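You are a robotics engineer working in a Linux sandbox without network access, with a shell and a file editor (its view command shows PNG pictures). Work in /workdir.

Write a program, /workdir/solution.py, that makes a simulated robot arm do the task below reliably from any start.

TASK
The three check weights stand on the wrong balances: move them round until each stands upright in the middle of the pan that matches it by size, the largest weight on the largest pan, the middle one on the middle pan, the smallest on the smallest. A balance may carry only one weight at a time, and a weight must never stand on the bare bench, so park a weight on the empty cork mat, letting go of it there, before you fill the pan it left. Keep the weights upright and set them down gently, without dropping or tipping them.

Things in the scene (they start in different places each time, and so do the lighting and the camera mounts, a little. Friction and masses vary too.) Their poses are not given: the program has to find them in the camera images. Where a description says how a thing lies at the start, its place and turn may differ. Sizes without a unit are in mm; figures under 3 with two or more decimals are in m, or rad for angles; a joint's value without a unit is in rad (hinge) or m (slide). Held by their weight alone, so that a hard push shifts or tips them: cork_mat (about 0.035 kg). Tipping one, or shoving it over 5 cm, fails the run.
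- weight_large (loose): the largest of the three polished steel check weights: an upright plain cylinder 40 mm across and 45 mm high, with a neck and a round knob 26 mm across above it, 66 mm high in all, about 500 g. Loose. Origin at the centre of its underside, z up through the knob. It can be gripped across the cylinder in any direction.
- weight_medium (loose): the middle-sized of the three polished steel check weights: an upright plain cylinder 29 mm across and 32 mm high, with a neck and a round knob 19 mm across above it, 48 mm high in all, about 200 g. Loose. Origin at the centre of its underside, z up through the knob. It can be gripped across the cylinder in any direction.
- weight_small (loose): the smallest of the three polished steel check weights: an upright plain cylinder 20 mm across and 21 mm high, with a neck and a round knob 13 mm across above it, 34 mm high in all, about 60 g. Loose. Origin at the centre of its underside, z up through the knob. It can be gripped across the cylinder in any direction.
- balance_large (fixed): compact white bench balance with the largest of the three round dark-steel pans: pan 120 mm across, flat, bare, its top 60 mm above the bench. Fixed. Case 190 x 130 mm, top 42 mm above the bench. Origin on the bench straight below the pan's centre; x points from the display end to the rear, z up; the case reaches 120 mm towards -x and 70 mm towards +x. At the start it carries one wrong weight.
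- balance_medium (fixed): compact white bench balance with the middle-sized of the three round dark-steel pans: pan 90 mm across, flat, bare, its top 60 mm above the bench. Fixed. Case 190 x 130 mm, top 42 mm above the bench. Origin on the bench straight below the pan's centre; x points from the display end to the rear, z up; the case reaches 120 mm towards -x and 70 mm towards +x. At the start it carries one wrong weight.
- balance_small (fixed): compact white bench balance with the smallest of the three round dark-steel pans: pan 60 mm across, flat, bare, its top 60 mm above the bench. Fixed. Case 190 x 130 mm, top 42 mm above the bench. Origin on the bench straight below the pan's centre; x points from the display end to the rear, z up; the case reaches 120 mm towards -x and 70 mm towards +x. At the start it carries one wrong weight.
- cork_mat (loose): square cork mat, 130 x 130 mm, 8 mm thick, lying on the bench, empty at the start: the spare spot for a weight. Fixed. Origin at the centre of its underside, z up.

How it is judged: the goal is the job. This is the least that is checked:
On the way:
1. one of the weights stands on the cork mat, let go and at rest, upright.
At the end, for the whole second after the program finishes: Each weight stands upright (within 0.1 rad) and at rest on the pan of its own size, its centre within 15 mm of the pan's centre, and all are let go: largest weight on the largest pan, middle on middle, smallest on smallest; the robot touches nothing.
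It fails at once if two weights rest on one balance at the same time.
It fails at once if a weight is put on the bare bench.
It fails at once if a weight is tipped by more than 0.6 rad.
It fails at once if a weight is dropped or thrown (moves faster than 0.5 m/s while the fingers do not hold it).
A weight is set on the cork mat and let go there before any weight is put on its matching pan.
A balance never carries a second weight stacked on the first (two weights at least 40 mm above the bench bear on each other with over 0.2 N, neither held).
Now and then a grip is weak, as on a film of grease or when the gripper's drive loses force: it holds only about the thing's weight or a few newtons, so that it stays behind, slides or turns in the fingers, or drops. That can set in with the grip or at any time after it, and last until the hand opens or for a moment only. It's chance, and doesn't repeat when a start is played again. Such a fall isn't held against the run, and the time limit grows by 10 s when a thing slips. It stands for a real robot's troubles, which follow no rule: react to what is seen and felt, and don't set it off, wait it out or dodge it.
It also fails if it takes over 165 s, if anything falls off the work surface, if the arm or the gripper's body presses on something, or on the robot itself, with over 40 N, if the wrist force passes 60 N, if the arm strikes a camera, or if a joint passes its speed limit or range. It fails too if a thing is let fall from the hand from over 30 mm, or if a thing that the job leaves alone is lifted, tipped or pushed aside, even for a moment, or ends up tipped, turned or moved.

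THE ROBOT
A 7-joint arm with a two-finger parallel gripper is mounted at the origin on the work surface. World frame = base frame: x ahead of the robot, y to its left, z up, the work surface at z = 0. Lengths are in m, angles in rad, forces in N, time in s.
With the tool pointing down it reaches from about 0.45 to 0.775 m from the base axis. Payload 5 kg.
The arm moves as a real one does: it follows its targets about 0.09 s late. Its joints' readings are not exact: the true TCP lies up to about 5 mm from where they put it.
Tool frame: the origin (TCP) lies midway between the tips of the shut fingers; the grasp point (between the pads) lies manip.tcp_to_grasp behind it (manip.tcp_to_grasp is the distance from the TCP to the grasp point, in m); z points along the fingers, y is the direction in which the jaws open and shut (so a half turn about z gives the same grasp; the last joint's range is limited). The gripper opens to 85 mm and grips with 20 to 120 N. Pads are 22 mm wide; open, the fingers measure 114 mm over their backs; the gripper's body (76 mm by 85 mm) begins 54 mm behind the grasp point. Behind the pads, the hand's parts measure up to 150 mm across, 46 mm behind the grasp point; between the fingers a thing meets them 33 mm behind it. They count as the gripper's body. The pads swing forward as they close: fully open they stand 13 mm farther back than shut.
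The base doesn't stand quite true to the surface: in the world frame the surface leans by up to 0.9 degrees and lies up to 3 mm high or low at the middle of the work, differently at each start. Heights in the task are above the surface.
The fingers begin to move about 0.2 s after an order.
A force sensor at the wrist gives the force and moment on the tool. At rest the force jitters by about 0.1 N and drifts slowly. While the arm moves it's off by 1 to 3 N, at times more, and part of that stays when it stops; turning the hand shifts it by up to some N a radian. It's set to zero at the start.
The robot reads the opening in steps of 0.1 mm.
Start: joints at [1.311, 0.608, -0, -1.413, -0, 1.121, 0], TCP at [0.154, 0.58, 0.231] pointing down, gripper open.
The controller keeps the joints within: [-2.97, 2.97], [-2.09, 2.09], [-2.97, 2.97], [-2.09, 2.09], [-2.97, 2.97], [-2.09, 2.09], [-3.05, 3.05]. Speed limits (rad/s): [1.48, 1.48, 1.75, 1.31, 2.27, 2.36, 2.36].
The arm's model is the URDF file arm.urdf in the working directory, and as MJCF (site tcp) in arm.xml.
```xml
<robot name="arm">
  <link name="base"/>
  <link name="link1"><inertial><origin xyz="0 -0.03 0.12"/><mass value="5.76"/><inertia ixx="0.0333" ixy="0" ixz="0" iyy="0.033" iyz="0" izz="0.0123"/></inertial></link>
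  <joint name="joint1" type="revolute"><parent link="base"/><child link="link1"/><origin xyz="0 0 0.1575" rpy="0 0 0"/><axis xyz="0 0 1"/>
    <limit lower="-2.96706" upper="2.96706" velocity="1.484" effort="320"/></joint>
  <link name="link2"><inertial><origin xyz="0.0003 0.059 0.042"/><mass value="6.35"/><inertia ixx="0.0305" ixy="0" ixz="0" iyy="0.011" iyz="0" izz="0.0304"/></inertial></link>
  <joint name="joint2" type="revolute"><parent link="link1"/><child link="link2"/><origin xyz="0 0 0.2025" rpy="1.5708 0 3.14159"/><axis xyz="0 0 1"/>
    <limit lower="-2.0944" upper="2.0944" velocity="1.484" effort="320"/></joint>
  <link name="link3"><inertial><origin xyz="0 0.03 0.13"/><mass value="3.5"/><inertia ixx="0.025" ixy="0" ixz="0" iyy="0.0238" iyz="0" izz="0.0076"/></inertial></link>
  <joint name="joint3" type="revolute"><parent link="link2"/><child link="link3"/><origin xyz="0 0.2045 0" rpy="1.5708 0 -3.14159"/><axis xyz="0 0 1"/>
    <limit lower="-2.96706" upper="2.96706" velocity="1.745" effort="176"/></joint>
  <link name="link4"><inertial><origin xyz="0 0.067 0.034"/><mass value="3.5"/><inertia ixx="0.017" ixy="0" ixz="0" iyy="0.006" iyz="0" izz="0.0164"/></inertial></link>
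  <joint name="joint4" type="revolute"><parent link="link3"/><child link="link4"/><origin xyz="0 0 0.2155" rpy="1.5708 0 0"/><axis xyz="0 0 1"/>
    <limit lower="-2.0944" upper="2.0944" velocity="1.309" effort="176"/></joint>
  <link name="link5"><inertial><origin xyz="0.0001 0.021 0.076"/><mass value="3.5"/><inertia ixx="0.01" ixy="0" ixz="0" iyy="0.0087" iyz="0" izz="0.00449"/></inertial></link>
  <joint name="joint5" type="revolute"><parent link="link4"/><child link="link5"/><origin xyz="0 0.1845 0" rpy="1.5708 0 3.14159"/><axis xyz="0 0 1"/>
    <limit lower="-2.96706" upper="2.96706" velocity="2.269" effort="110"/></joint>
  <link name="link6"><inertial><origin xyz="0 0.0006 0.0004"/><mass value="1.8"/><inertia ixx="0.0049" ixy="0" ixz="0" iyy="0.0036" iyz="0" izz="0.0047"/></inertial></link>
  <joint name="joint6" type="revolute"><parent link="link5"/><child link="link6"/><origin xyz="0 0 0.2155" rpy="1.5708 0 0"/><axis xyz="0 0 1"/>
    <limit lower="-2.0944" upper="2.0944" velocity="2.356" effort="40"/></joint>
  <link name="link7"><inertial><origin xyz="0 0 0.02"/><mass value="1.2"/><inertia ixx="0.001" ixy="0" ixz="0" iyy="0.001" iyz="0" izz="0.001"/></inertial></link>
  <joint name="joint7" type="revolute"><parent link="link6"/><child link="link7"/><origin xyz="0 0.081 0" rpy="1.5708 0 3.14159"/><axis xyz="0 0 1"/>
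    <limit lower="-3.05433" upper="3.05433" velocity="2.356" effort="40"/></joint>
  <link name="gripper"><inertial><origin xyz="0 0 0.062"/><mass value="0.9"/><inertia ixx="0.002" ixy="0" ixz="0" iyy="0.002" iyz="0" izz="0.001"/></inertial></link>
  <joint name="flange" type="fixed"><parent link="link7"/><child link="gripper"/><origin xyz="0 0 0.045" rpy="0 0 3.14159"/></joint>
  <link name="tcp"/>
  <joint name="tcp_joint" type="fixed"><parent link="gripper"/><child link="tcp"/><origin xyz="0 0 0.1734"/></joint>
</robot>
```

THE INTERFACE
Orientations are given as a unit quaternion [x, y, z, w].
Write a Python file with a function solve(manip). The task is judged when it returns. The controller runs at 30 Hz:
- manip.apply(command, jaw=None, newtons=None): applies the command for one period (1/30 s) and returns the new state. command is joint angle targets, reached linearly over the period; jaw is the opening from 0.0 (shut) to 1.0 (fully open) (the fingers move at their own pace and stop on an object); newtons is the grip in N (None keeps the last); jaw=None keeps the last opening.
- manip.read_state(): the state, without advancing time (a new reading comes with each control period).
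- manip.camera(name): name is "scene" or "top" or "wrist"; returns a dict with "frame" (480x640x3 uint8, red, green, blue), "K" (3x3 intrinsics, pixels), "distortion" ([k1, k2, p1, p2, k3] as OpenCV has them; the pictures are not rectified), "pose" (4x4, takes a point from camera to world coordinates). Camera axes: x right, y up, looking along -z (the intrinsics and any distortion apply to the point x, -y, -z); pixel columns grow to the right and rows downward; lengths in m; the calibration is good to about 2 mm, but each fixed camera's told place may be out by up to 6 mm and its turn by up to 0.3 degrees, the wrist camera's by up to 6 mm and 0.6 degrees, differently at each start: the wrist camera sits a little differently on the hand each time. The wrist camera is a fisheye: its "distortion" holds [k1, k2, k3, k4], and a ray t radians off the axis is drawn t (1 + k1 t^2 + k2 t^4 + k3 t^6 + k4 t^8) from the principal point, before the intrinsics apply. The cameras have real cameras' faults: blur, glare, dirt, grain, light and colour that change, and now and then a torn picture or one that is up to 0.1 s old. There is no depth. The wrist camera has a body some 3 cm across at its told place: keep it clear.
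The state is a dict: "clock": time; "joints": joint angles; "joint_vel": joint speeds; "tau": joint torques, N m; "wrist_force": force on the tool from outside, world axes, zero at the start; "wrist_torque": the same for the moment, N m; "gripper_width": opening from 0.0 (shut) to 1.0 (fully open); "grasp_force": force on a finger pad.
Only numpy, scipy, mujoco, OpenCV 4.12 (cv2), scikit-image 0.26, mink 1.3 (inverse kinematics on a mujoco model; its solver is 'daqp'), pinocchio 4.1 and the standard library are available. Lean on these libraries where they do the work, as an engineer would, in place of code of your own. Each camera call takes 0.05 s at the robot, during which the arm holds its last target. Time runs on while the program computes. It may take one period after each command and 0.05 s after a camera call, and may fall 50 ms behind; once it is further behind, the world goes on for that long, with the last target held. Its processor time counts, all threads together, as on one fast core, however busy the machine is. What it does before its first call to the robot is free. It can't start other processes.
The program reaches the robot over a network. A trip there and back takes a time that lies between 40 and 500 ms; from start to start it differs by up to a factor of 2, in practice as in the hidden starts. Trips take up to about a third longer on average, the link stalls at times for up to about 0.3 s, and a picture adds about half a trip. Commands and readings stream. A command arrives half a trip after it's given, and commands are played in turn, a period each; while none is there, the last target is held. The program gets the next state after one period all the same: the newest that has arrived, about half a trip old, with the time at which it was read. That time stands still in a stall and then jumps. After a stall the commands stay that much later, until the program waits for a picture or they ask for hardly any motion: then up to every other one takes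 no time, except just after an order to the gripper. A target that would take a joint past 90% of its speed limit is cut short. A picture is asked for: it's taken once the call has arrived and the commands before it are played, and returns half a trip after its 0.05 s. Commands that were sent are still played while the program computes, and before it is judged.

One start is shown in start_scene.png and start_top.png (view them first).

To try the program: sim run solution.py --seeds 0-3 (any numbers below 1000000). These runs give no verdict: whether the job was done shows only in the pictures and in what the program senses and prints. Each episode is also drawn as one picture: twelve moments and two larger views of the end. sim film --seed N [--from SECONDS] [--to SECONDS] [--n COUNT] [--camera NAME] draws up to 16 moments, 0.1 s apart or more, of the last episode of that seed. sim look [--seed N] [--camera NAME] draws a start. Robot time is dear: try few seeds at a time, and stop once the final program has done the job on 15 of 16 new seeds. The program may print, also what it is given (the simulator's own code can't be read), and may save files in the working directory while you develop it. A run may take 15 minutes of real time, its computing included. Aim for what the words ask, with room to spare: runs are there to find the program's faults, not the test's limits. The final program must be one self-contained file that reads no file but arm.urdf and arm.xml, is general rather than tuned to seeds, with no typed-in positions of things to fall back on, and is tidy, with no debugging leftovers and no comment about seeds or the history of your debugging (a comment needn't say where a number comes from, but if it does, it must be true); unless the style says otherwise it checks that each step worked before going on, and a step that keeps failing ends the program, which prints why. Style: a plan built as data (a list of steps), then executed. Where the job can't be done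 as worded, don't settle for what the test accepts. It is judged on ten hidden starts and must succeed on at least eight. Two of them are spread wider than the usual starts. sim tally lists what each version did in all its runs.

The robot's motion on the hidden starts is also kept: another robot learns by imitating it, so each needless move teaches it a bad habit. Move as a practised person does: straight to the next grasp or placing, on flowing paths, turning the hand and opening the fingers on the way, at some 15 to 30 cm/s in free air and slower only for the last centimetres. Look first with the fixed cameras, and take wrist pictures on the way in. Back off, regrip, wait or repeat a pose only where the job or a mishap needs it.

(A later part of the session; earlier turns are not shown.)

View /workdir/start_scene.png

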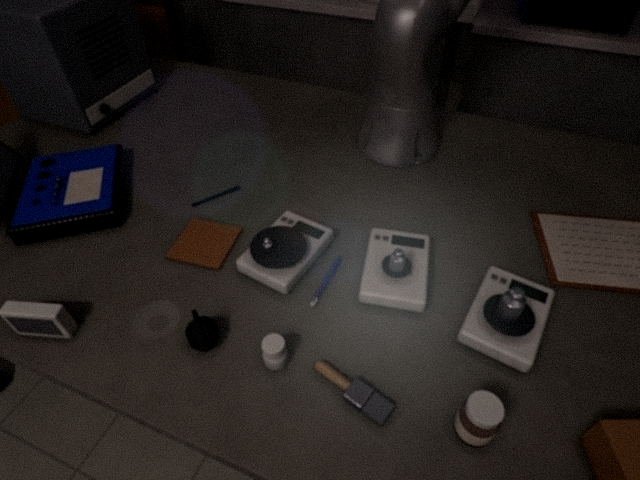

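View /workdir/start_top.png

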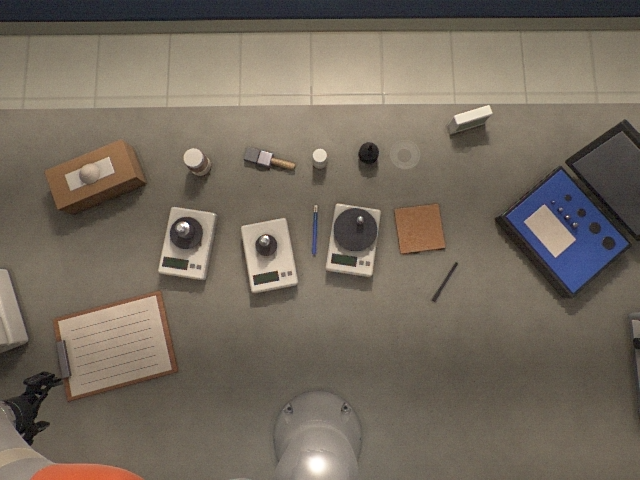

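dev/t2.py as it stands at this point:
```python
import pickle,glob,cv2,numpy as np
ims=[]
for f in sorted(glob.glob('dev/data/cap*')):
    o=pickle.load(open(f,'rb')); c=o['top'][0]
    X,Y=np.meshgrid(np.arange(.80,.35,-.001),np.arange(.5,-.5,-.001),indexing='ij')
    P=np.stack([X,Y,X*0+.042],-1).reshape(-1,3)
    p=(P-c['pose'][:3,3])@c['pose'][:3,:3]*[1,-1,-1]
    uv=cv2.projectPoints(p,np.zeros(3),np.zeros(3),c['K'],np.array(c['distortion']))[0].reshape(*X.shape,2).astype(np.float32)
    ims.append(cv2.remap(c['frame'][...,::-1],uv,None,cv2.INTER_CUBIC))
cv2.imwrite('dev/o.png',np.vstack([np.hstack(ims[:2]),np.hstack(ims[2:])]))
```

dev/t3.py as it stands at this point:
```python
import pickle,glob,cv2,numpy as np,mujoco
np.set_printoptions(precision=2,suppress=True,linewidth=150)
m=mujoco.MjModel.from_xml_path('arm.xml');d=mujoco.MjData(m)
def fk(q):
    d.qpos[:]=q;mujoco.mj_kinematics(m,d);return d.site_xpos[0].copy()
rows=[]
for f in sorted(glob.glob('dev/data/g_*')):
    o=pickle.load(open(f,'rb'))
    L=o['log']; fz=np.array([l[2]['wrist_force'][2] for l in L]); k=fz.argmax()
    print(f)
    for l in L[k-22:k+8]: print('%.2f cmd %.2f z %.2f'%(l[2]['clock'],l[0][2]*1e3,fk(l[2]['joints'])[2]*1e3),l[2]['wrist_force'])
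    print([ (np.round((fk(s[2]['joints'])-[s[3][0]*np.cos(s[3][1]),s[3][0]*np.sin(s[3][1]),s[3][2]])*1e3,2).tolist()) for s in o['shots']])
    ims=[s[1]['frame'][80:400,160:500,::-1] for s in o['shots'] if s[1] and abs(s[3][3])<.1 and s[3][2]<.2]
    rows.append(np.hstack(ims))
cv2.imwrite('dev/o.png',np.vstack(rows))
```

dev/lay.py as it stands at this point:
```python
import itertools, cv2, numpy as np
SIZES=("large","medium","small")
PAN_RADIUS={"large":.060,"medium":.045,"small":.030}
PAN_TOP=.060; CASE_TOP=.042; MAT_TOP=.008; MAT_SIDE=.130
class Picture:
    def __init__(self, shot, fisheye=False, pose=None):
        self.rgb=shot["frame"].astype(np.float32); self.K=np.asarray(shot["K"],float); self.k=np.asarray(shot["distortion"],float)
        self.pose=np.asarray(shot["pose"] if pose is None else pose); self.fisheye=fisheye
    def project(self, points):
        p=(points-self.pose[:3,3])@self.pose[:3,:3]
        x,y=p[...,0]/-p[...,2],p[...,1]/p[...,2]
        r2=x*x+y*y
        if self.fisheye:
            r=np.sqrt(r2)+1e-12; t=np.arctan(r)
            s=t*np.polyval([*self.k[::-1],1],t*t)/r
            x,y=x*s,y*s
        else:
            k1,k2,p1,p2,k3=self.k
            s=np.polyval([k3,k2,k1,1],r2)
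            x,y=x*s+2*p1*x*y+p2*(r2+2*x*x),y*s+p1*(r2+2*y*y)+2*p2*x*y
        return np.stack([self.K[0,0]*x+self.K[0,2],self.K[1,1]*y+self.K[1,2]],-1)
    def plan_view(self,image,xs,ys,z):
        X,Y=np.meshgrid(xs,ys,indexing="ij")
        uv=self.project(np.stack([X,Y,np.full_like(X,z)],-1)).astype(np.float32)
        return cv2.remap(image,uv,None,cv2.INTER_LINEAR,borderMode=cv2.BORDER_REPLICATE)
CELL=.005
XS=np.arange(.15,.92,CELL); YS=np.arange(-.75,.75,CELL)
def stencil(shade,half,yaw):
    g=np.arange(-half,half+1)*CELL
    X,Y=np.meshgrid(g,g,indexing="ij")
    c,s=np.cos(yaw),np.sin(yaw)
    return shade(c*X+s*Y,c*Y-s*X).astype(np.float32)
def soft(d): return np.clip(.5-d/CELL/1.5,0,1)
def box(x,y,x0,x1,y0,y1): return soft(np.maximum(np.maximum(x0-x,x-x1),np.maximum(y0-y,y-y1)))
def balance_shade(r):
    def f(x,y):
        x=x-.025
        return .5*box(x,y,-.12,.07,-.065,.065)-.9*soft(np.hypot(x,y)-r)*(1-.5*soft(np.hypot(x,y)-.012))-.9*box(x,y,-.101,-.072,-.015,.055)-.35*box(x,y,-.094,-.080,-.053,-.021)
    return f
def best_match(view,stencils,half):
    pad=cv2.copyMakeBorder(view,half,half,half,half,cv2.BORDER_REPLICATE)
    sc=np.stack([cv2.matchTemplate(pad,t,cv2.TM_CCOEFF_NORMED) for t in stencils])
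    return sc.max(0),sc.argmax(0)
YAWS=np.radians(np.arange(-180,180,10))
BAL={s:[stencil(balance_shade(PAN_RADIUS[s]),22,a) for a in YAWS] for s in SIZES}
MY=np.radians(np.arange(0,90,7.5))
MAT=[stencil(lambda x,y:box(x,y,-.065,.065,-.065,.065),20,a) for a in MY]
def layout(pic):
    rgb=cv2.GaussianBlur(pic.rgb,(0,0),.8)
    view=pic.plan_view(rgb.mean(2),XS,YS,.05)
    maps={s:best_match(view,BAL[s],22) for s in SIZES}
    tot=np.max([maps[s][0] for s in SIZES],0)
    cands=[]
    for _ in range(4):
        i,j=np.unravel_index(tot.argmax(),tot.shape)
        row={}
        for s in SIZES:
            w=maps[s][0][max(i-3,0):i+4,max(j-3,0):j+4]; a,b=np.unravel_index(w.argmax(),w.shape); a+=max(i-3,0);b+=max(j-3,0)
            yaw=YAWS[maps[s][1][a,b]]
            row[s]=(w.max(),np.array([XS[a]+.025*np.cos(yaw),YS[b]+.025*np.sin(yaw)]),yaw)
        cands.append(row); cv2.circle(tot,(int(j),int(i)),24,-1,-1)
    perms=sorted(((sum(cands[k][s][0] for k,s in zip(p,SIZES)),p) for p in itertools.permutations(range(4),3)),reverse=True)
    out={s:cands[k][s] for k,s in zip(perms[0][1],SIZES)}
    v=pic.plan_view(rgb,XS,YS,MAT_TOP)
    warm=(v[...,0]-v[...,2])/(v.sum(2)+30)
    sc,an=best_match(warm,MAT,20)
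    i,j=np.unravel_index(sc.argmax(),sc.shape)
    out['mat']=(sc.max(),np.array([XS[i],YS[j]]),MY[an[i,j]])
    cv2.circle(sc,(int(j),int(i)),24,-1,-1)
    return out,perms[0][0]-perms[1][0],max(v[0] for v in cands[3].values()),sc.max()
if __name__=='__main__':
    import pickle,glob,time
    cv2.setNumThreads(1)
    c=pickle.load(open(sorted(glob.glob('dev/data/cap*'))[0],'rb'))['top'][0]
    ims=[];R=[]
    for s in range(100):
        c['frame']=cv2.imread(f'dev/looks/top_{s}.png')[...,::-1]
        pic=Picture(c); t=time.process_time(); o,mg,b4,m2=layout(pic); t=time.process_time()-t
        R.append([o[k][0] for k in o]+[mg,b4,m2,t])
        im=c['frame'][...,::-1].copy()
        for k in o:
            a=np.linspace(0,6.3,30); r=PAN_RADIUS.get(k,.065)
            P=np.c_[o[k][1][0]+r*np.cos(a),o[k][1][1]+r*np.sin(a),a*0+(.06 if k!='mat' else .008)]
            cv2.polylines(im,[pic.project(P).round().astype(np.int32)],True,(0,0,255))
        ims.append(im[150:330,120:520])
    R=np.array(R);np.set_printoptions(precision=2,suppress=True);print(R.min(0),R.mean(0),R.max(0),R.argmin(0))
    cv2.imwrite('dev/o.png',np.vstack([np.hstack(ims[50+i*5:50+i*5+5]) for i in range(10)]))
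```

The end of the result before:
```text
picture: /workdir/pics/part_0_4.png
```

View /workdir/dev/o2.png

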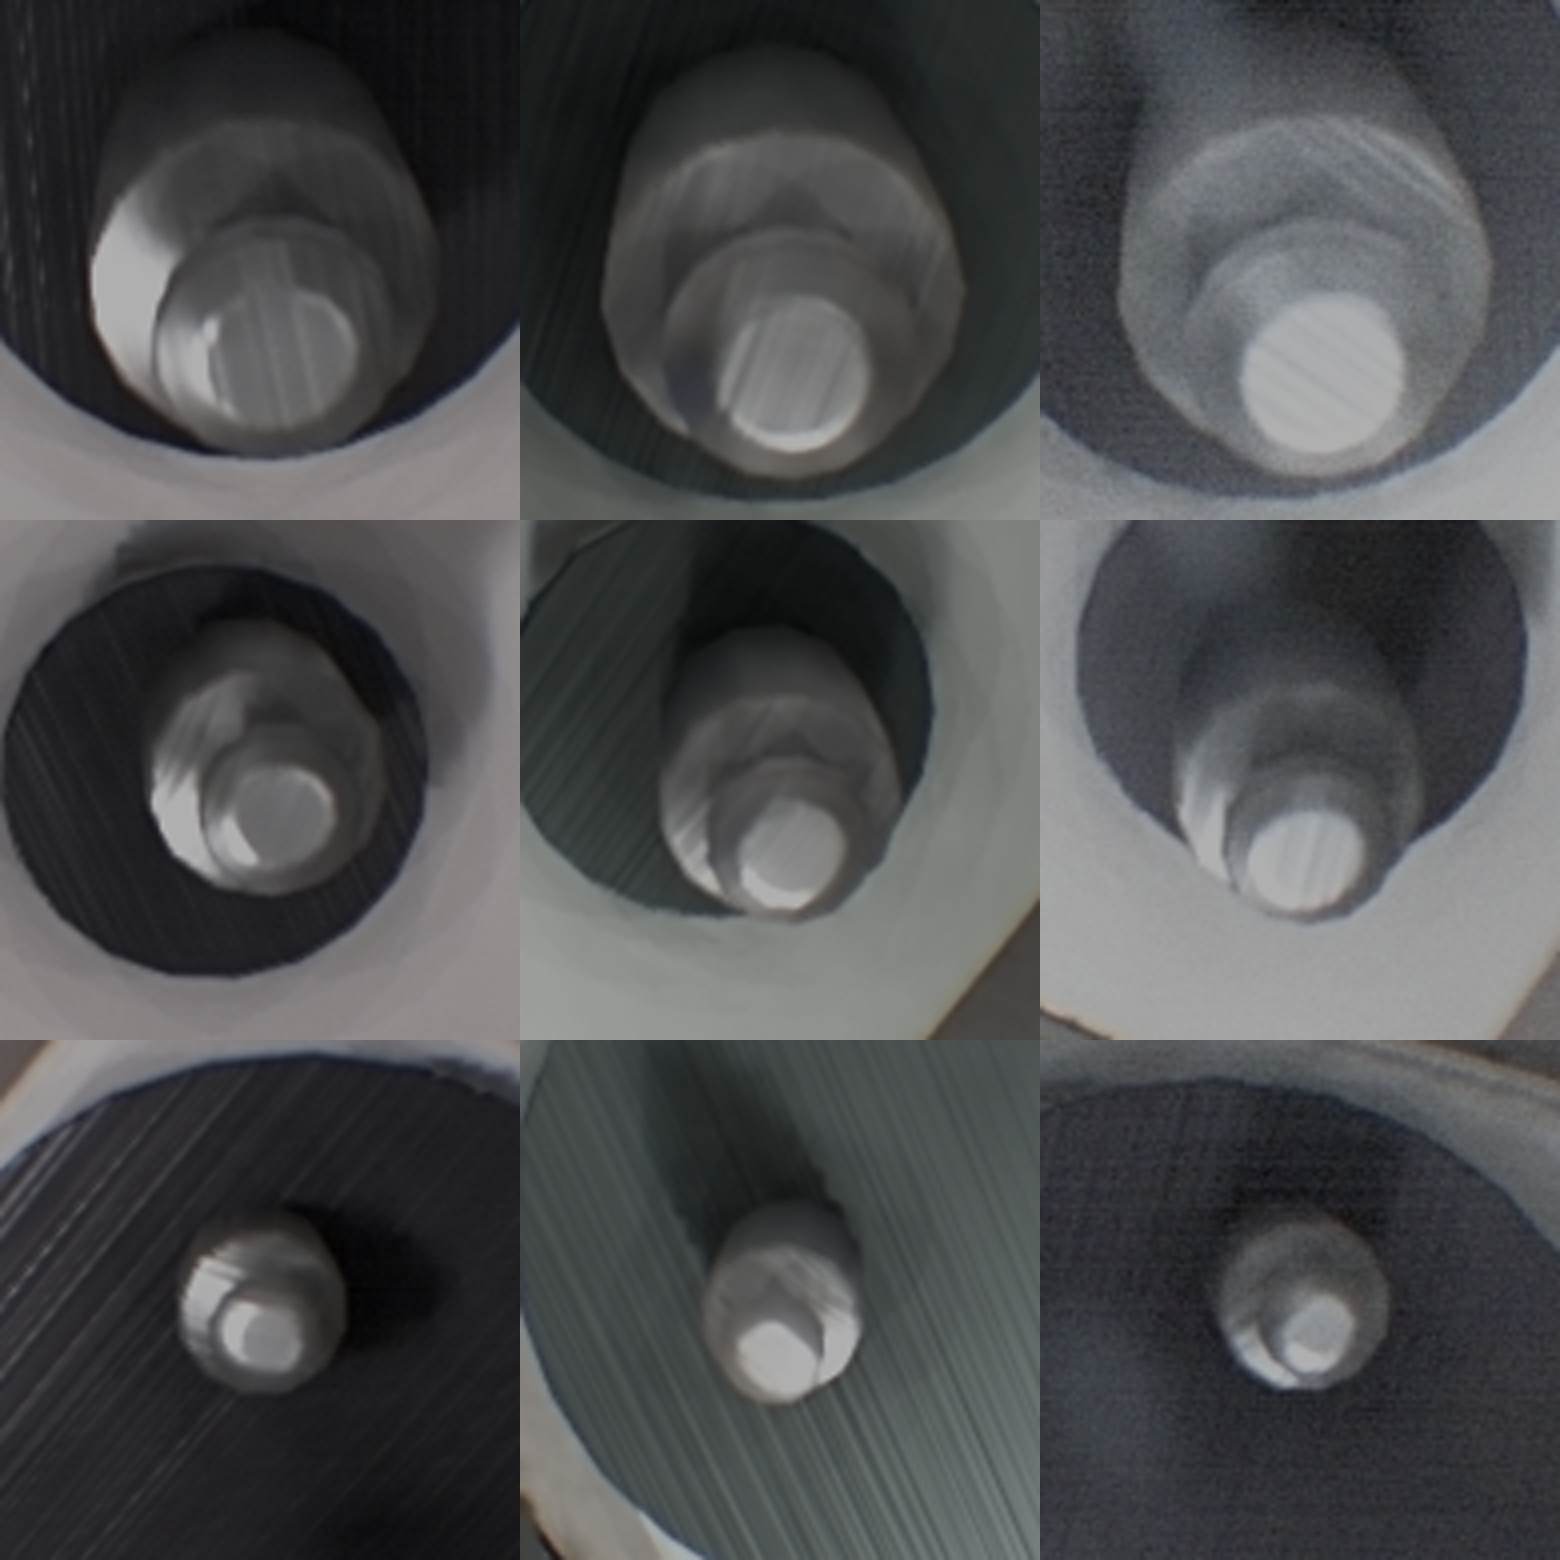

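```bash
cd /workdir; cat > dev/vis.py <<'E'
import itertools
from collections import namedtuple

import cv2
import numpy as np
from scipy.optimize import least_squares

Shape = namedtuple("Shape", "radius shoulder knob height mass")
WEIGHTS = {
    "large": Shape(0.0200, 0.045, 0.0130, 0.066, 0.50),
    "medium": Shape(0.0145, 0.032, 0.0095, 0.048, 0.20),
    "small": Shape(0.0100, 0.021, 0.0065, 0.034, 0.06),
}
PAN_RADIUS = {"large": 0.060, "medium": 0.045, "small": 0.030}
PAN_TOP, CASE_TOP, MAT_TOP, MAT_HALF = 0.060, 0.042, 0.008, 0.065
CASE = (-0.120, 0.070, -0.065, 0.065)
DISPLAY = (-0.101, -0.072, -0.015, 0.055)


def heading(angle):
    return np.array([np.cos(angle), np.sin(angle), 0.0])


def turned(points, yaw):
    c, s = np.cos(yaw), np.sin(yaw)
    return points @ np.array([[c, s, 0], [-s, c, 0], [0, 0, 1]])


def circle(radius, count, start=0.0, span=2 * np.pi):
    """An outline: array [points, tangents], running anticlockwise."""
    a = start + span * (np.arange(count) + 0.5) / count
    x, y, z = np.cos(a), np.sin(a), np.zeros(count)
    return np.array([radius * np.c_[x, y, z], np.c_[-y, x, z]])


def polyline(corners, spacing):
    parts = []
    for a, b in itertools.pairwise(np.asarray(corners, float)):
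        length = np.linalg.norm(b - a)
        count = max(int(length / spacing), 1)
        along = (np.arange(count)[:, None] + 0.5) / count
        parts.append([a + along * (b - a), np.tile((b - a) / length, (count, 1))])
    return np.concatenate(parts, axis=1)


def rectangle(x0, x1, y0, y1, spacing):
    return polyline([(x0, y0, 0), (x1, y0, 0), (x1, y1, 0), (x0, y1, 0), (x0, y0, 0)], spacing)


def placed(outline, position, yaw=0.0):
    points, tangents = turned(outline, yaw)
    return np.array([points + position, tangents])


class Picture:
    """A camera frame with its geometry."""

    def __init__(self, shot, fisheye=False):
        self.rgb = shot["frame"].astype(np.float32)
        self.grey = cv2.GaussianBlur(self.rgb @ np.float32([0.2, 0.65, 0.15]), (0, 0), 0.8)
        self.K = np.asarray(shot["K"], float)
        self.distortion = np.asarray(shot["distortion"], float)
        self.pose = np.array(shot["pose"], float)
        self.fisheye = fisheye

    def project(self, points):
        p = (points - self.pose[:3, 3]) @ self.pose[:3, :3]
        x, y = -p[..., 0] / p[..., 2], p[..., 1] / p[..., 2]
        r2 = x * x + y * y
        if self.fisheye:
            r = np.sqrt(r2) + 1e-12
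            t = np.arctan(r)
            s = t * np.polyval([*self.distortion[::-1], 1], t * t) / r
            x, y = x * s, y * s
        else:
            k1, k2, p1, p2, k3 = self.distortion
            s = np.polyval([k3, k2, k1, 1], r2)
            x, y = (x * s + 2 * p1 * x * y + p2 * (r2 + 2 * x * x),
                    y * s + 2 * p2 * x * y + p1 * (r2 + 2 * y * y))
        return np.stack([self.K[0, 0] * x + self.K[0, 2], self.K[1, 1] * y + self.K[1, 2]], -1)

    def sample(self, image, points):
        return cv2.remap(image, self.project(points).astype(np.float32), None,
                         cv2.INTER_LINEAR, borderMode=cv2.BORDER_REPLICATE)

    def fit(self, outline_of, guess, reaches, image=None, sign=0):
        """Pull an outline onto the nearest strong edges; returns its parameters and the share of it that lies on edges."""
        image = self.grey if image is None else image
        x = np.array(guess, float)
        for reach in reaches:
            points, tangents = outline_of(x)
            uv = self.project(points)
            along = self.project(points + 1e-4 * tangents) - uv
            normal = along[:, ::-1] * [-1, 1] / np.linalg.norm(along, axis=1, keepdims=True)
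            steps = np.arange(-reach - 1, reach + 1.01, 0.25)
            rays = uv[:, None] + steps[:, None] * normal[:, None]
            profile = cv2.remap(image, rays.astype(np.float32), None, cv2.INTER_CUBIC)
            slope = (profile[:, 6:] - profile[:, :-6]).astype(float)
            slope = sign * slope if sign else np.abs(slope)
            peak = slope.argmax(1)
            edge = uv + steps[3:-3][peak, None] * normal
            good = (peak > 0) & (peak < slope.shape[1] - 1)
            if good.sum() < 12:
                return x, 0.0
            def miss(p):
                return ((self.project(outline_of(p)[0]) - edge) * normal).sum(1)[good]
            result = least_squares(miss, x, loss="cauchy", f_scale=reach / 5, x_scale="jac", max_nfev=8)
            x = result.x
        return x, np.sum(np.abs(result.fun) < 0.8) / len(good)


class Grid:
    """A horizontal patch of the world, onto which pictures are redrawn as seen from straight above."""

    def __init__(self, centre, half, cell):
        self.cell = cell
        nx, ny = np.round(np.broadcast_to(half, 2) / cell).astype(int)
        self.xy = np.mgrid[-nx:nx + 1, -ny:ny + 1].transpose(1, 2, 0) * cell + centre[:2]

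    def at(self, z):
        return np.dstack([self.xy, np.full(self.xy.shape[:2], z)])

    def edges(self, picture, z, floor=0.03, blur=0.0):
        """Edge directions at height z as doubled-angle vectors, nearly independent of contrast."""
        view = np.log(picture.sample(picture.grey, self.at(z)) + 12)
        gx = cv2.Sobel(view, -1, 0, 1, scale=1 / 8)
        gy = cv2.Sobel(view, -1, 1, 0, scale=1 / 8)
        field = np.dstack([gx * gx - gy * gy, 2 * gx * gy]) / (gx * gx + gy * gy + floor ** 2)[..., None]
        return cv2.GaussianBlur(field, (0, 0), blur) if blur else field

    def match(self, field, outline):
        """For each cell, how well the edges agree with the outline put there (-1 to 1)."""
        points, tangents = outline
        cells = np.round(points[:, :2] / self.cell).astype(int)
        m = np.abs(cells).max()
        tx, ty = tangents[:, 0], tangents[:, 1]
        kernel = np.zeros((2 * m + 1, 2 * m + 1, 2), np.float32)
        np.add.at(kernel, tuple((cells + m).T), np.c_[ty * ty - tx * tx, -2 * tx * ty] / len(cells))
        return cv2.matchTemplate(cv2.copyMakeBorder(field, m, m, m, m, cv2.BORDER_CONSTANT), kernel, cv2.TM_CCORR)

    def best(self, score, allowed=True):
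        score = np.where(allowed, score, -np.inf)
        index = np.unravel_index(score.argmax(), score.shape)
        return float(score[index]), self.xy[index].copy()

    def distance(self, point):
        return np.linalg.norm(self.xy - point[:2], axis=2)


def finger_outline(tip=-0.0131, half=0.011, inner=0.0425, outer=0.0500):
    parts = []
    for s in (1, -1):
        corners = np.array([(half, outer, tip - 0.008), (half, outer, tip), (half, inner, tip),
                            (-half, inner, tip), (-half, inner, tip - 0.025)]) * [1, s, 1]
        for a, b in itertools.pairwise(corners[::s]):
            trim = 0.0015 * (b - a) / np.linalg.norm(b - a)
            parts.append(polyline([a + trim, b - trim], 0.0005 if a[1] != b[1] else 0.001))
    return np.concatenate(parts, axis=1)


def find_mount_error(picture, tool):
    """Where the open finger tips seem to be, relative to where they are, in the tool frame."""
    points, tangents = finger_outline()
    R, p = tool[:3, :3], tool[:3, 3]
    def outline_of(shift):
        return np.array([(points + shift) @ R.T + p, tangents @ R.T])
    pts, tan = outline_of(np.zeros(3))
    uv = picture.project(pts)
    along = picture.project(pts + 1e-4 * tan) - uv
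    normal = along[:, ::-1] * [-1, 1] / np.linalg.norm(along, axis=1, keepdims=True)
    g = np.arange(-0.010, 0.0101, 0.001)
    shifts = np.array(list(itertools.product(g, g, g[::2])))
    uv = picture.project(pts[::3] + (shifts @ R.T)[:, None]).astype(np.float32)
    n = (2 * normal[::3]).astype(np.float32)
    log = np.log(picture.grey + 12)
    step = cv2.remap(log, uv + n, None, cv2.INTER_LINEAR) - cv2.remap(log, uv - n, None, cv2.INTER_LINEAR)
    score = np.tanh(step * FS / 0.15).mean(1)
    return picture.fit(outline_of, shifts[score.argmax()], (3, 2), sign=FS)
FS = 1


def find_pan(picture, size, near):
    radius = PAN_RADIUS[size]
    grid = Grid(near, radius + 0.035, 0.0015)
    score = grid.match(grid.edges(picture, near[2], blur=1.0), circle(radius, 120))
    _, xy = grid.best(score, grid.distance(near) < 0.03)
    rim = circle(radius, 120)
    return picture.fit(lambda p: placed(rim, p), [*xy, near[2]], (6, 3, 2))


def standing_score(picture, grid, size, floor_z):
    shape = WEIGHTS[size]
    view = picture.pose[:2, 3] - grid.xy.mean((0, 1))
    facing = np.arctan2(view[1], view[0])
    rings = [(1.0, shape.shoulder, circle(shape.radius, 64)),
             (0.5, shape.height - 0.55 * shape.knob, circle(shape.knob, 48)),
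             (0.5, shape.height, circle(0.58 * shape.knob, 32)),
             (0.3, 0.0, circle(shape.radius, 32, facing - 1.5, 3.0))]
    return sum(w * grid.match(grid.edges(picture, floor_z + z), ring) for w, z, ring in rings) / 2.3
E
cat > dev/t4.py <<'E'
import sys;sys.path.insert(0,'dev')
from vis import *
import vis
import pickle,glob,mujoco,time
cv2.setNumThreads(1)
np.set_printoptions(precision=2,suppress=True,linewidth=150)
m=mujoco.MjModel.from_xml_path('arm.xml');d=mujoco.MjData(m)
def fk(q):
    d.qpos[:]=q;mujoco.mj_kinematics(m,d);T=np.eye(4);T[:3,:3]=d.site_xmat[0].reshape(3,3);T[:3,3]=d.site_xpos[0];return T
if __name__=='__main__':
  o=pickle.load(open(sorted(glob.glob('dev/data/cap*'))[0],'rb')); c=o['wrist'][0]; T=fk(o['state']['joints'])
  for vis.FS in (1,-1):
    R=[]
    for s in range(60):
        c['frame']=cv2.imread(f'dev/looks/wrist_{s}.png')[...,::-1]
        t=time.process_time();x,q=find_mount_error(Picture(c,True),T);R.append([*x*1e3,q,(time.process_time()-t)*1e3])
    R=np.array(R);print(vis.FS,R.mean(0),R.std(0),R.min(0),R.max(0))
    if R[:,3].mean()>.7: FS=vis.FS
  vis.FS=FS
  for f in sorted(glob.glob('dev/data/g_*')):
    o=pickle.load(open(f,'rb')); e,q=find_mount_error(Picture(o['w0'],True),T); print(f,e*1e3,q)
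    for tag,c,st,cy in o['shots']:
        if c is None: print('touch',fk(st['joints'])[:3,3]*1e3);continue
        p=Picture(c,True);Tt=fk(st['joints']); e2,q2=find_mount_error(p,Tt)
        p.pose[:3,3]-=Tt[:3,:3]@e
        t=time.process_time();x,q=find_pan(p,tag,np.r_[o['o'][tag][1],.06]);t=time.process_time()-t
        g=Grid(x,PAN_RADIUS[tag]+.015,.0007); t2=time.process_time()
        r=[g.best(standing_score(p,g,s,x[2]),g.distance(x)<PAN_RADIUS[tag]) for s in WEIGHTS];t2=time.process_time()-t2
        print(tag,cy[2:],e2*1e3,'%.2f'%q2,'pan',x*1e3,'%.2f %.3f %.3f'%(q,t,t2),np.array([a for a,b in r]),max(r,key=lambda a:a[0])[1]*1e3)
E
python3 dev/t4.py
```

```text
1 [-0.34 -0.44 -0.38  0.71 27.35] [2.71 2.17 2.91 0.09 1.47] [-5.15 -5.42 -6.07  0.29 24.59] [ 4.58  4.    5.1   0.83 30.91]
-1 [ 5.01 -3.93  4.76  0.41 28.21] [5.88 7.87 5.46 0.07 4.47] [-11.23 -10.66  -9.22   0.24  24.99] [11.19 10.59 12.37  0.58 61.47]
dev/data/g_1799218006_17426.pkl [3.47 1.3  2.72] 0.7830188679245284
large [0.16 0.  ] [3.74 1.26 2.46] 0.75 pan [545.25 374.99  64.61] 0.99 0.013 0.081 [0.31 0.35 0.73] [566.25 397.39]
large [0.16 1.5 ] [3.49 1.34 2.39] 0.71 pan [546.05 375.26  64.49] 0.98 0.011 0.080 [0.26 0.41 0.71] [568.45 396.96]
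large [ 0.16 -1.5 ] [3.99 1.37 2.55] 0.73 pan [545.03 375.45  65.61] 0.81 0.014 0.085 [0.26 0.27 0.71] [566.03 398.55]
large [0.24 0.  ] [3.44 1.38 2.68] 0.72 pan [545.15 374.92  64.2 ] 0.91 0.011 0.082 [0.24 0.35 0.73] [566.15 397.32]
large [0.14 0.  ] [3.7  1.33 2.34] 0.70 pan [545.28 374.97  64.83] 0.97 0.011 0.078 [0.33 0.34 0.74] [566.28 397.37]
medium [0.16 0.  ] [4.15 1.33 2.64] 0.73 pan [ 507.64 -124.64   57.03] 1.00 0.010 0.047 [0.73 0.42 0.45] [ 507.64 -123.94]
medium [0.14 0.  ] [4.11 1.38 2.32] 0.75 pan [ 507.67 -124.69   57.43] 0.99 0.013 0.050 [0.68 0.48 0.4 ] [ 506.97 -123.29]
small [0.16 0.  ] [3.65 1.   2.73] 0.72 pan [ 582.15 -352.32   53.7 ] 1.00 0.009 0.031 [0.51 0.7  0.38] [ 587.05 -360.72]
small [0.14 0.  ] [4.   1.4  2.35] 0.74 pan [ 582.2  -352.39   54.2 ] 1.00 0.009 0.035 [0.52 0.68 0.43] [ 587.1  -360.79]
touch [450.03 375.04  48.89]
dev/data/g_1799218007_17427.pkl [-0.37 -0.08  4.6 ] 0.6132075471698113
small [0.16 0.  ] [-0.17 -0.22  4.31] 0.66 pan [545.17 370.67  61.46] 0.91 0.011 0.036 [0.41 0.73 0.45] [547.27 364.37]
small [0.14 0.  ] [ 1.64 -0.02  4.63] 0.62 pan [545.22 370.59  61.32] 0.90 0.011 0.034 [0.43 0.72 0.5 ] [548.02 364.29]
medium [0.16 0.  ] [ 1.16 -0.37  4.61] 0.68 pan [590.16 122.57  62.3 ] 1.00 0.010 0.054 [0.79 0.41 0.46] [592.96 124.67]
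medium [0.14 0.  ] [0.98 0.12 4.4 ] 0.70 pan [590.33 122.47  62.57] 0.99 0.012 0.052 [0.79 0.41 0.49] [593.13 124.57]
large [0.16 0.  ] [0.94 0.14 4.55] 0.74 pan [ 597.71 -360.3    64.75] 0.97 0.012 0.085 [0.23 0.36 0.75] [ 605.41 -340.7 ]
large [0.16 1.5 ] [1.52 0.53 1.08] 0.62 pan [ 597.54 -360.04   64.75] 0.98 0.013 0.084 [0.2  0.3  0.69] [ 605.24 -340.44]
large [ 0.16 -1.5 ] [0.81 0.28 2.11] 0.59 pan [ 597.52 -360.45   64.55] 0.98 0.014 0.088 [0.24 0.42 0.67] [ 605.92 -340.15]
large [0.24 0.  ] [0.78 0.15 4.99] 0.74 pan [ 597.79 -359.91   64.74] 0.97 0.013 0.089 [0.22 0.38 0.7 ] [ 605.49 -340.31]
large [0.14 0.  ] [0.92 0.19 4.3 ] 0.62 pan [ 597.75 -360.48   64.81] 0.94 0.012 0.083 [0.22 0.36 0.76] [ 605.45 -340.88]
touch [ 496.09 -342.88   48.98]
dev/data/g_1799218007_17430.pkl [-0.26  1.94 -4.4 ] 0.6981132075471698
small [0.16 0.  ] [-0.25  1.58 -6.96] 0.60 pan [501.9  375.63  63.36] 0.81 0.011 0.034 [0.33 0.62 0.52] [496.3  374.23]
small [0.14 0.  ] [-0.13  1.89 -4.62] 0.71 pan [514.23 381.49  64.73] 0.31 0.013 0.033 [0.33 0.6  0.52] [497.43 374.49]
large [0.16 0.  ] [-1.56  1.49 -4.82] 0.68 pan [570.07 109.85  63.27] 0.93 0.013 0.087 [0.37 0.38 0.79] [605.77 106.35]
large [0.16 1.5 ] [-0.14  1.89 -4.3 ] 0.75 pan [570.92 108.4   63.06] 0.96 0.013 0.085 [0.35 0.42 0.67] [608.02 104.2 ]
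large [ 0.16 -1.5 ] [ 0.04  1.95 -4.52] 0.73 pan [571.33 110.89  62.97] 0.99 0.013 0.080 [0.25 0.31 0.68] [607.73 108.09]
large [0.24 0.  ] [-0.37  1.93 -4.26] 0.74 pan [569.77 110.26  63.04] 0.95 0.011 0.079 [0.31 0.38 0.75] [605.47 106.76]
large [0.14 0.  ] [-0.01  1.86 -4.86] 0.68 pan [570.12 109.72  63.33] 0.92 0.012 0.080 [0.35 0.36 0.8 ] [605.82 106.22]
medium [0.16 0.  ] [-0.06  1.91 -4.49] 0.69 pan [ 600.87 -115.48   61.94] 1.00 0.011 0.053 [0.7  0.4  0.45] [ 605.77 -117.58]
medium [0.14 0.  ] [-0.1   1.91 -4.51] 0.76 pan [ 600.9  -115.74   62.1 ] 0.99 0.011 0.052 [0.64 0.37 0.42] [ 605.8  -117.14]
touch [470.06 110.02  47.47]
```

```bash
cd /workdir; cat > dev/t5.py <<'E'
import sys;sys.path.insert(0,'dev')
from t4 import *
o=pickle.load(open(sorted(glob.glob('dev/data/cap*'))[0],'rb')); c=o['wrist'][0]; T=fk(o['state']['joints'])
# mean picture of each finger, aligned by the fit, drawn with the outline
pts,tan=finger_outline(); acc=[0,0]
for s in range(60):
    c['frame']=cv2.imread(f'dev/looks/wrist_{s}.png')[...,::-1]
    p=Picture(c,True); x,q=find_mount_error(p,T)
    uv=p.project((pts+x)@T[:3,:3].T+T[:3,3]); uv0=p.project(pts@T[:3,:3].T+T[:3,3]); h=len(pts)//2
    for k,sl in enumerate((slice(0,h),slice(h,None))):
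        A=cv2.estimateAffine2D(((uv0[sl]-uv0[sl].mean(0))*8+[400,450]).astype(np.float32),uv[sl].astype(np.float32),method=cv2.LMEDS)[0]
        acc[k]=acc[k]+cv2.warpAffine(p.rgb.mean(2),A,(800,1000),flags=cv2.WARP_INVERSE_MAP|cv2.INTER_CUBIC)/60
out=[]
for k,sl in enumerate((slice(0,h),slice(h,None))):
    im=cv2.cvtColor(np.clip(255*(acc[k].clip(0)/150)**.7,0,255).astype(np.uint8),cv2.COLOR_GRAY2BGR)
    for u in (uv0[sl]-uv0[sl].mean(0))*8+[400,450]: cv2.circle(im,tuple(u.round().astype(int)),2,(0,0,255),-1)
    out.append(im)
cv2.imwrite('dev/o.png',np.hstack(out))
E
python3 dev/t5.py
```

View /workdir/dev/o.png

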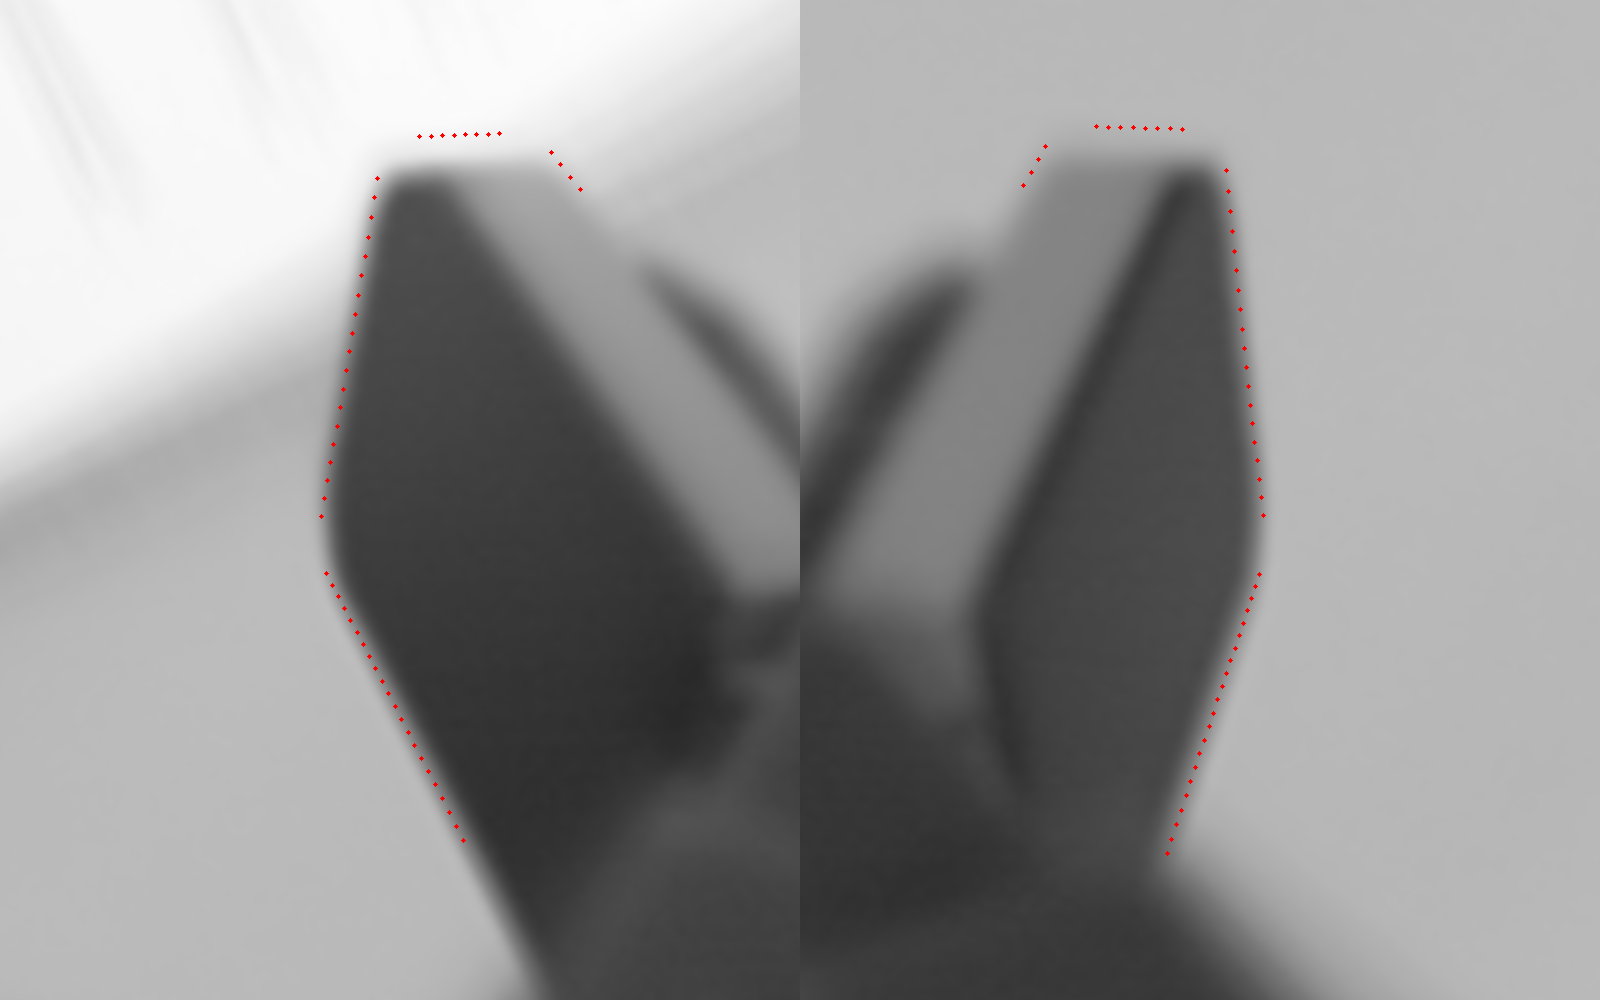

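```bash
cd /workdir; python3 - <<'E'
s=open('dev/vis.py').read()
a=s.index('    def edges(self'); b=s.index('    def best(self')
s=s[:a]+'''    def edges(self, picture, z, floor, signed=True, image=None):
        """Edge directions at height z, nearly independent of contrast; unsigned ones have their angle doubled."""
        view = picture.sample(picture.log if image is None else image, self.at(z))
        gx = cv2.Sobel(view, -1, 0, 1, scale=1 / 8)
        gy = cv2.Sobel(view, -1, 1, 0, scale=1 / 8)
        power = (gx * gx + gy * gy + floor ** 2)[..., None]
        if signed:
            return np.dstack([gx, gy]) / np.sqrt(power)
        return np.dstack([gx * gx - gy * gy, 2 * gx * gy]) / power

    def match(self, field, outline, signed=True):
        """For each cell, how well the edges agree with the outline put there (-1 to 1)."""
        points, tangents = outline
        cells = np.round(points[:, :2] / self.cell).astype(int)
        m = np.abs(cells).max()
        nx, ny = tangents[:, 1], -tangents[:, 0]
        votes = np.c_[nx, ny] if signed else np.c_[nx * nx - ny * ny, 2 * nx * ny]
        kernel = np.zeros((2 * m + 1, 2 * m + 1, 2), np.float32)
        np.add.at(kernel, tuple((cells + m).T), votes / len(cells))
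        return cv2.matchTemplate(cv2.copyMakeBorder(field, m, m, m, m, cv2.BORDER_CONSTANT), kernel, cv2.TM_CCORR)

'''+s[b:]
s=s.replace('''        self.K = np''','''        self.log = np.log(self.grey + 12)
        self.K = np''')
a=s.index('def finger_outline')
s=s[:a]+'''def reverse(outline):
    return np.array([outline[0], -outline[1]])


FP=dict(tx=.0102,tz=-.0143,oy=.0492)
def finger_outline():
    tx,tz,oy=FP['tx'],FP['tz'],FP['oy']
    edges = np.array([[(0.011, oy, -0.021), (0.011, oy, -0.016)],
                      [(tx, 0.0485, tz), (tx, 0.0435, tz)],
                      [(0.009, 0.0425, -0.0131), (-0.009, 0.0425, -0.0131)],
                      [(-0.011, 0.0425, -0.016), (-0.011, 0.0425, -0.036)]])
    right = np.concatenate([polyline(edge, spacing) for edge, spacing in zip(edges,(.0008,.0003,.001,.001))], axis=1)
    return np.concatenate([right, reverse(right * [1, -1, 1])], axis=1)


def find_mount_error(picture, tool):
    """Where the open finger tips seem to be, relative to where they are, in the tool frame."""
    R = tool[:3, :3]
    fingers = finger_outline() @ R.T
    def outline_of(shift):
        return placed(fingers, tool[:3, 3] + R @ shift)
    pts, tan = outline_of(np.zeros(3))
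    uv = picture.project(pts)
    along = picture.project(pts + 1e-4 * tan) - uv
    normal = along[:, ::-1] * [-1, 1] / np.linalg.norm(along, axis=1, keepdims=True)
    g = np.arange(-0.010, 0.0101, 0.001)
    shifts = np.array(list(itertools.product(g, g, g[::2])))
    uv = picture.project(pts[::3] + (shifts @ R.T)[:, None]).astype(np.float32)
    n = (2 * normal[::3]).astype(np.float32)
    step = cv2.remap(picture.log, uv + n, None, cv2.INTER_LINEAR) - cv2.remap(picture.log, uv - n, None, cv2.INTER_LINEAR)
    score = np.tanh(step / 0.15).mean(1)
    return picture.fit(outline_of, shifts[score.argmax()], (3, 2), sign=1)


def find_pan(picture, size, near):
    radius = PAN_RADIUS[size]
    rim = circle(radius, 120)
    grid = Grid(near, radius + 0.035, 0.002)
    score = grid.match(cv2.GaussianBlur(grid.edges(picture, near[2], 0.1), (0, 0), 0.8), rim)
    _, xy = grid.best(score, grid.distance(near) < 0.03)
    return picture.fit(lambda p: placed(rim, p), [*xy, near[2]], (6, 3, 2), sign=1)


def standing_score(picture, grid, size, floor_z, floor=.03):
    shape = WEIGHTS[size]
    view = picture.pose[:2, 3] - grid.xy.mean((0, 1))
    facing = np.arctan2(view[1], view[0])
    rings = [(1.0, shape.shoulder, circle(shape.radius, 64)),
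             (0.5, shape.height - 0.55 * shape.knob, circle(shape.knob, 48)),
             (0.5, shape.height, circle(0.58 * shape.knob, 32)),
             (0.3, 0.0, circle(shape.radius, 32, facing - 1.5, 3.0))]
    return sum(w * grid.match(grid.edges(picture, floor_z + z, floor, signed=False), ring, signed=False) for w, z, ring in rings) / 2.3


def search(grid, field, outline, yaws):
    scores = np.array([grid.match(field, turned(outline, yaw)) for yaw in yaws])
    return scores.max(0), yaws[scores.argmax(0)]


def layout(picture):
    grid = Grid(np.array([0.5, 0]), (0.4, 0.75), 0.005)
    case = np.concatenate([reverse(rectangle(*CASE, 0.008)), rectangle(*DISPLAY, 0.003)], axis=1)
    field = cv2.GaussianBlur(grid.edges(picture, CASE_TOP, 0.05), (0, 0), 0.7)
    score, yaw = search(grid, field, case, np.radians(np.arange(-180, 180, 6)))
    found = []
    free = np.ones(score.shape, bool)
    for _ in range(4):
        s, xy = grid.best(score, free)
        a = yaw.flat[grid.distance(xy).argmin()]
        free &= grid.distance(xy - .025 * heading(a)[:2]) > 0.12
        g = Grid(xy, 0.08, 0.002)
        f = g.edges(picture, PAN_TOP, 0.04)
        found.append((s, a, {k: g.best(g.match(f, circle(r, 90)), g.distance(xy) < 0.012) for k, r in PAN_RADIUS.items()}))
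    perms = sorted(((sum(f[2][k][0] for f, k in zip(found, p)), p) for p in itertools.permutations(PAN_RADIUS)), reverse=True)
    out = {k: (f[0], f[2][k][0], f[2][k][1], f[1]) for f, k in zip(found, perms[0][1])}
    ws = {}
    for k in out:
        c = out[k][2]
        g = Grid(c, PAN_RADIUS[k] + .015, 0.0015)
        for w in WEIGHTS:
            if w != k:
                ws[k, w] = g.best(standing_score(picture, g, w, PAN_TOP, FL), g.distance(c) < PAN_RADIUS[k] - WEIGHTS[w].radius)
    return out, found[3][0], perms[0][0] - perms[1][0], ws
FL=.05
'''
open('dev/vis.py','w').write(s)
E
cat > dev/t6.py <<'E'
import sys;sys.path.insert(0,'dev')
from t4 import *
o=pickle.load(open(sorted(glob.glob('dev/data/cap*'))[0],'rb')); c=o['wrist'][0]; T=fk(o['state']['joints'])
pics=[]
for s in range(60):
    c['frame']=cv2.imread(f'dev/looks/wrist_{s}.png')[...,::-1]; pics.append(Picture(c,True))
for tx,oy in [(.0102,.0492),(.0098,.0492),(.0094,.0492),(.0106,.0492),(.0098,.0496),(.0098,.0488)]:
    vis.FP.update(tx=tx,oy=oy); R=np.array([np.r_[x*1e3,q] for x,q in (find_mount_error(p,T) for p in pics)]); print(tx,oy,R.mean(0),R.std(0),R[:,3].min())
c=o['top'][0];R=[]
for s in range(100):
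    c['frame']=cv2.imread(f'dev/looks/top_{s}.png')[...,::-1]
    t=time.process_time();out,f4,mg,ws=layout(Picture(c));t=time.process_time()-t
    A=[ws['large','small'][0],ws['medium','large'][0],ws['small','medium'][0]];B=[ws['large','medium'][0],ws['medium','small'][0],ws['small','large'][0]]
    R.append([min(v[0] for v in out.values()),f4,min(v[1] for v in out.values()),mg,*(np.array(A)-B),sum(A)-sum(B),t])
R=np.array(R);print(R.min(0),R.mean(0),R.max(0),R.argmin(0),np.sort(R[:,7])[:10],sep='\n')
E
python3 dev/t6.py
```

```text
0.0102 0.0492 [-0.22 -0.44 -0.26  0.79] [2.74 2.18 2.73 0.08] 0.5932203389830508
0.0098 0.0492 [-0.06 -0.45 -0.06  0.8 ] [2.76 2.18 2.8  0.1 ] 0.288135593220339
0.0094 0.0492 [ 0.12 -0.45  0.17  0.76] [2.78 2.18 2.75 0.07] 0.6016949152542372
0.0106 0.0492 [-0.35 -0.43 -0.53  0.71] [2.72 2.17 2.71 0.11] 0.13559322033898305
0.0098 0.0496 [-0.13 -0.44  0.03  0.84] [2.77 2.18 2.74 0.08] 0.635593220338983
0.0098 0.0488 [-0.05 -0.44 -0.06  0.77] [2.76 2.18 2.8  0.1 ] 0.2457627118644068
[ 0.59  0.39  0.53  0.64  0.09 -0.15 -0.06  0.03  0.45]
[0.67 0.45 0.86 1.08 0.19 0.1  0.11 0.4  0.48]
[0.79 0.53 0.98 1.34 0.38 0.32 0.28 0.69 0.51]
[62 27 48 15 90 68 79 74 13]
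[0.03 0.11 0.14 0.15 0.15 0.19 0.2  0.21 0.22 0.23]
```

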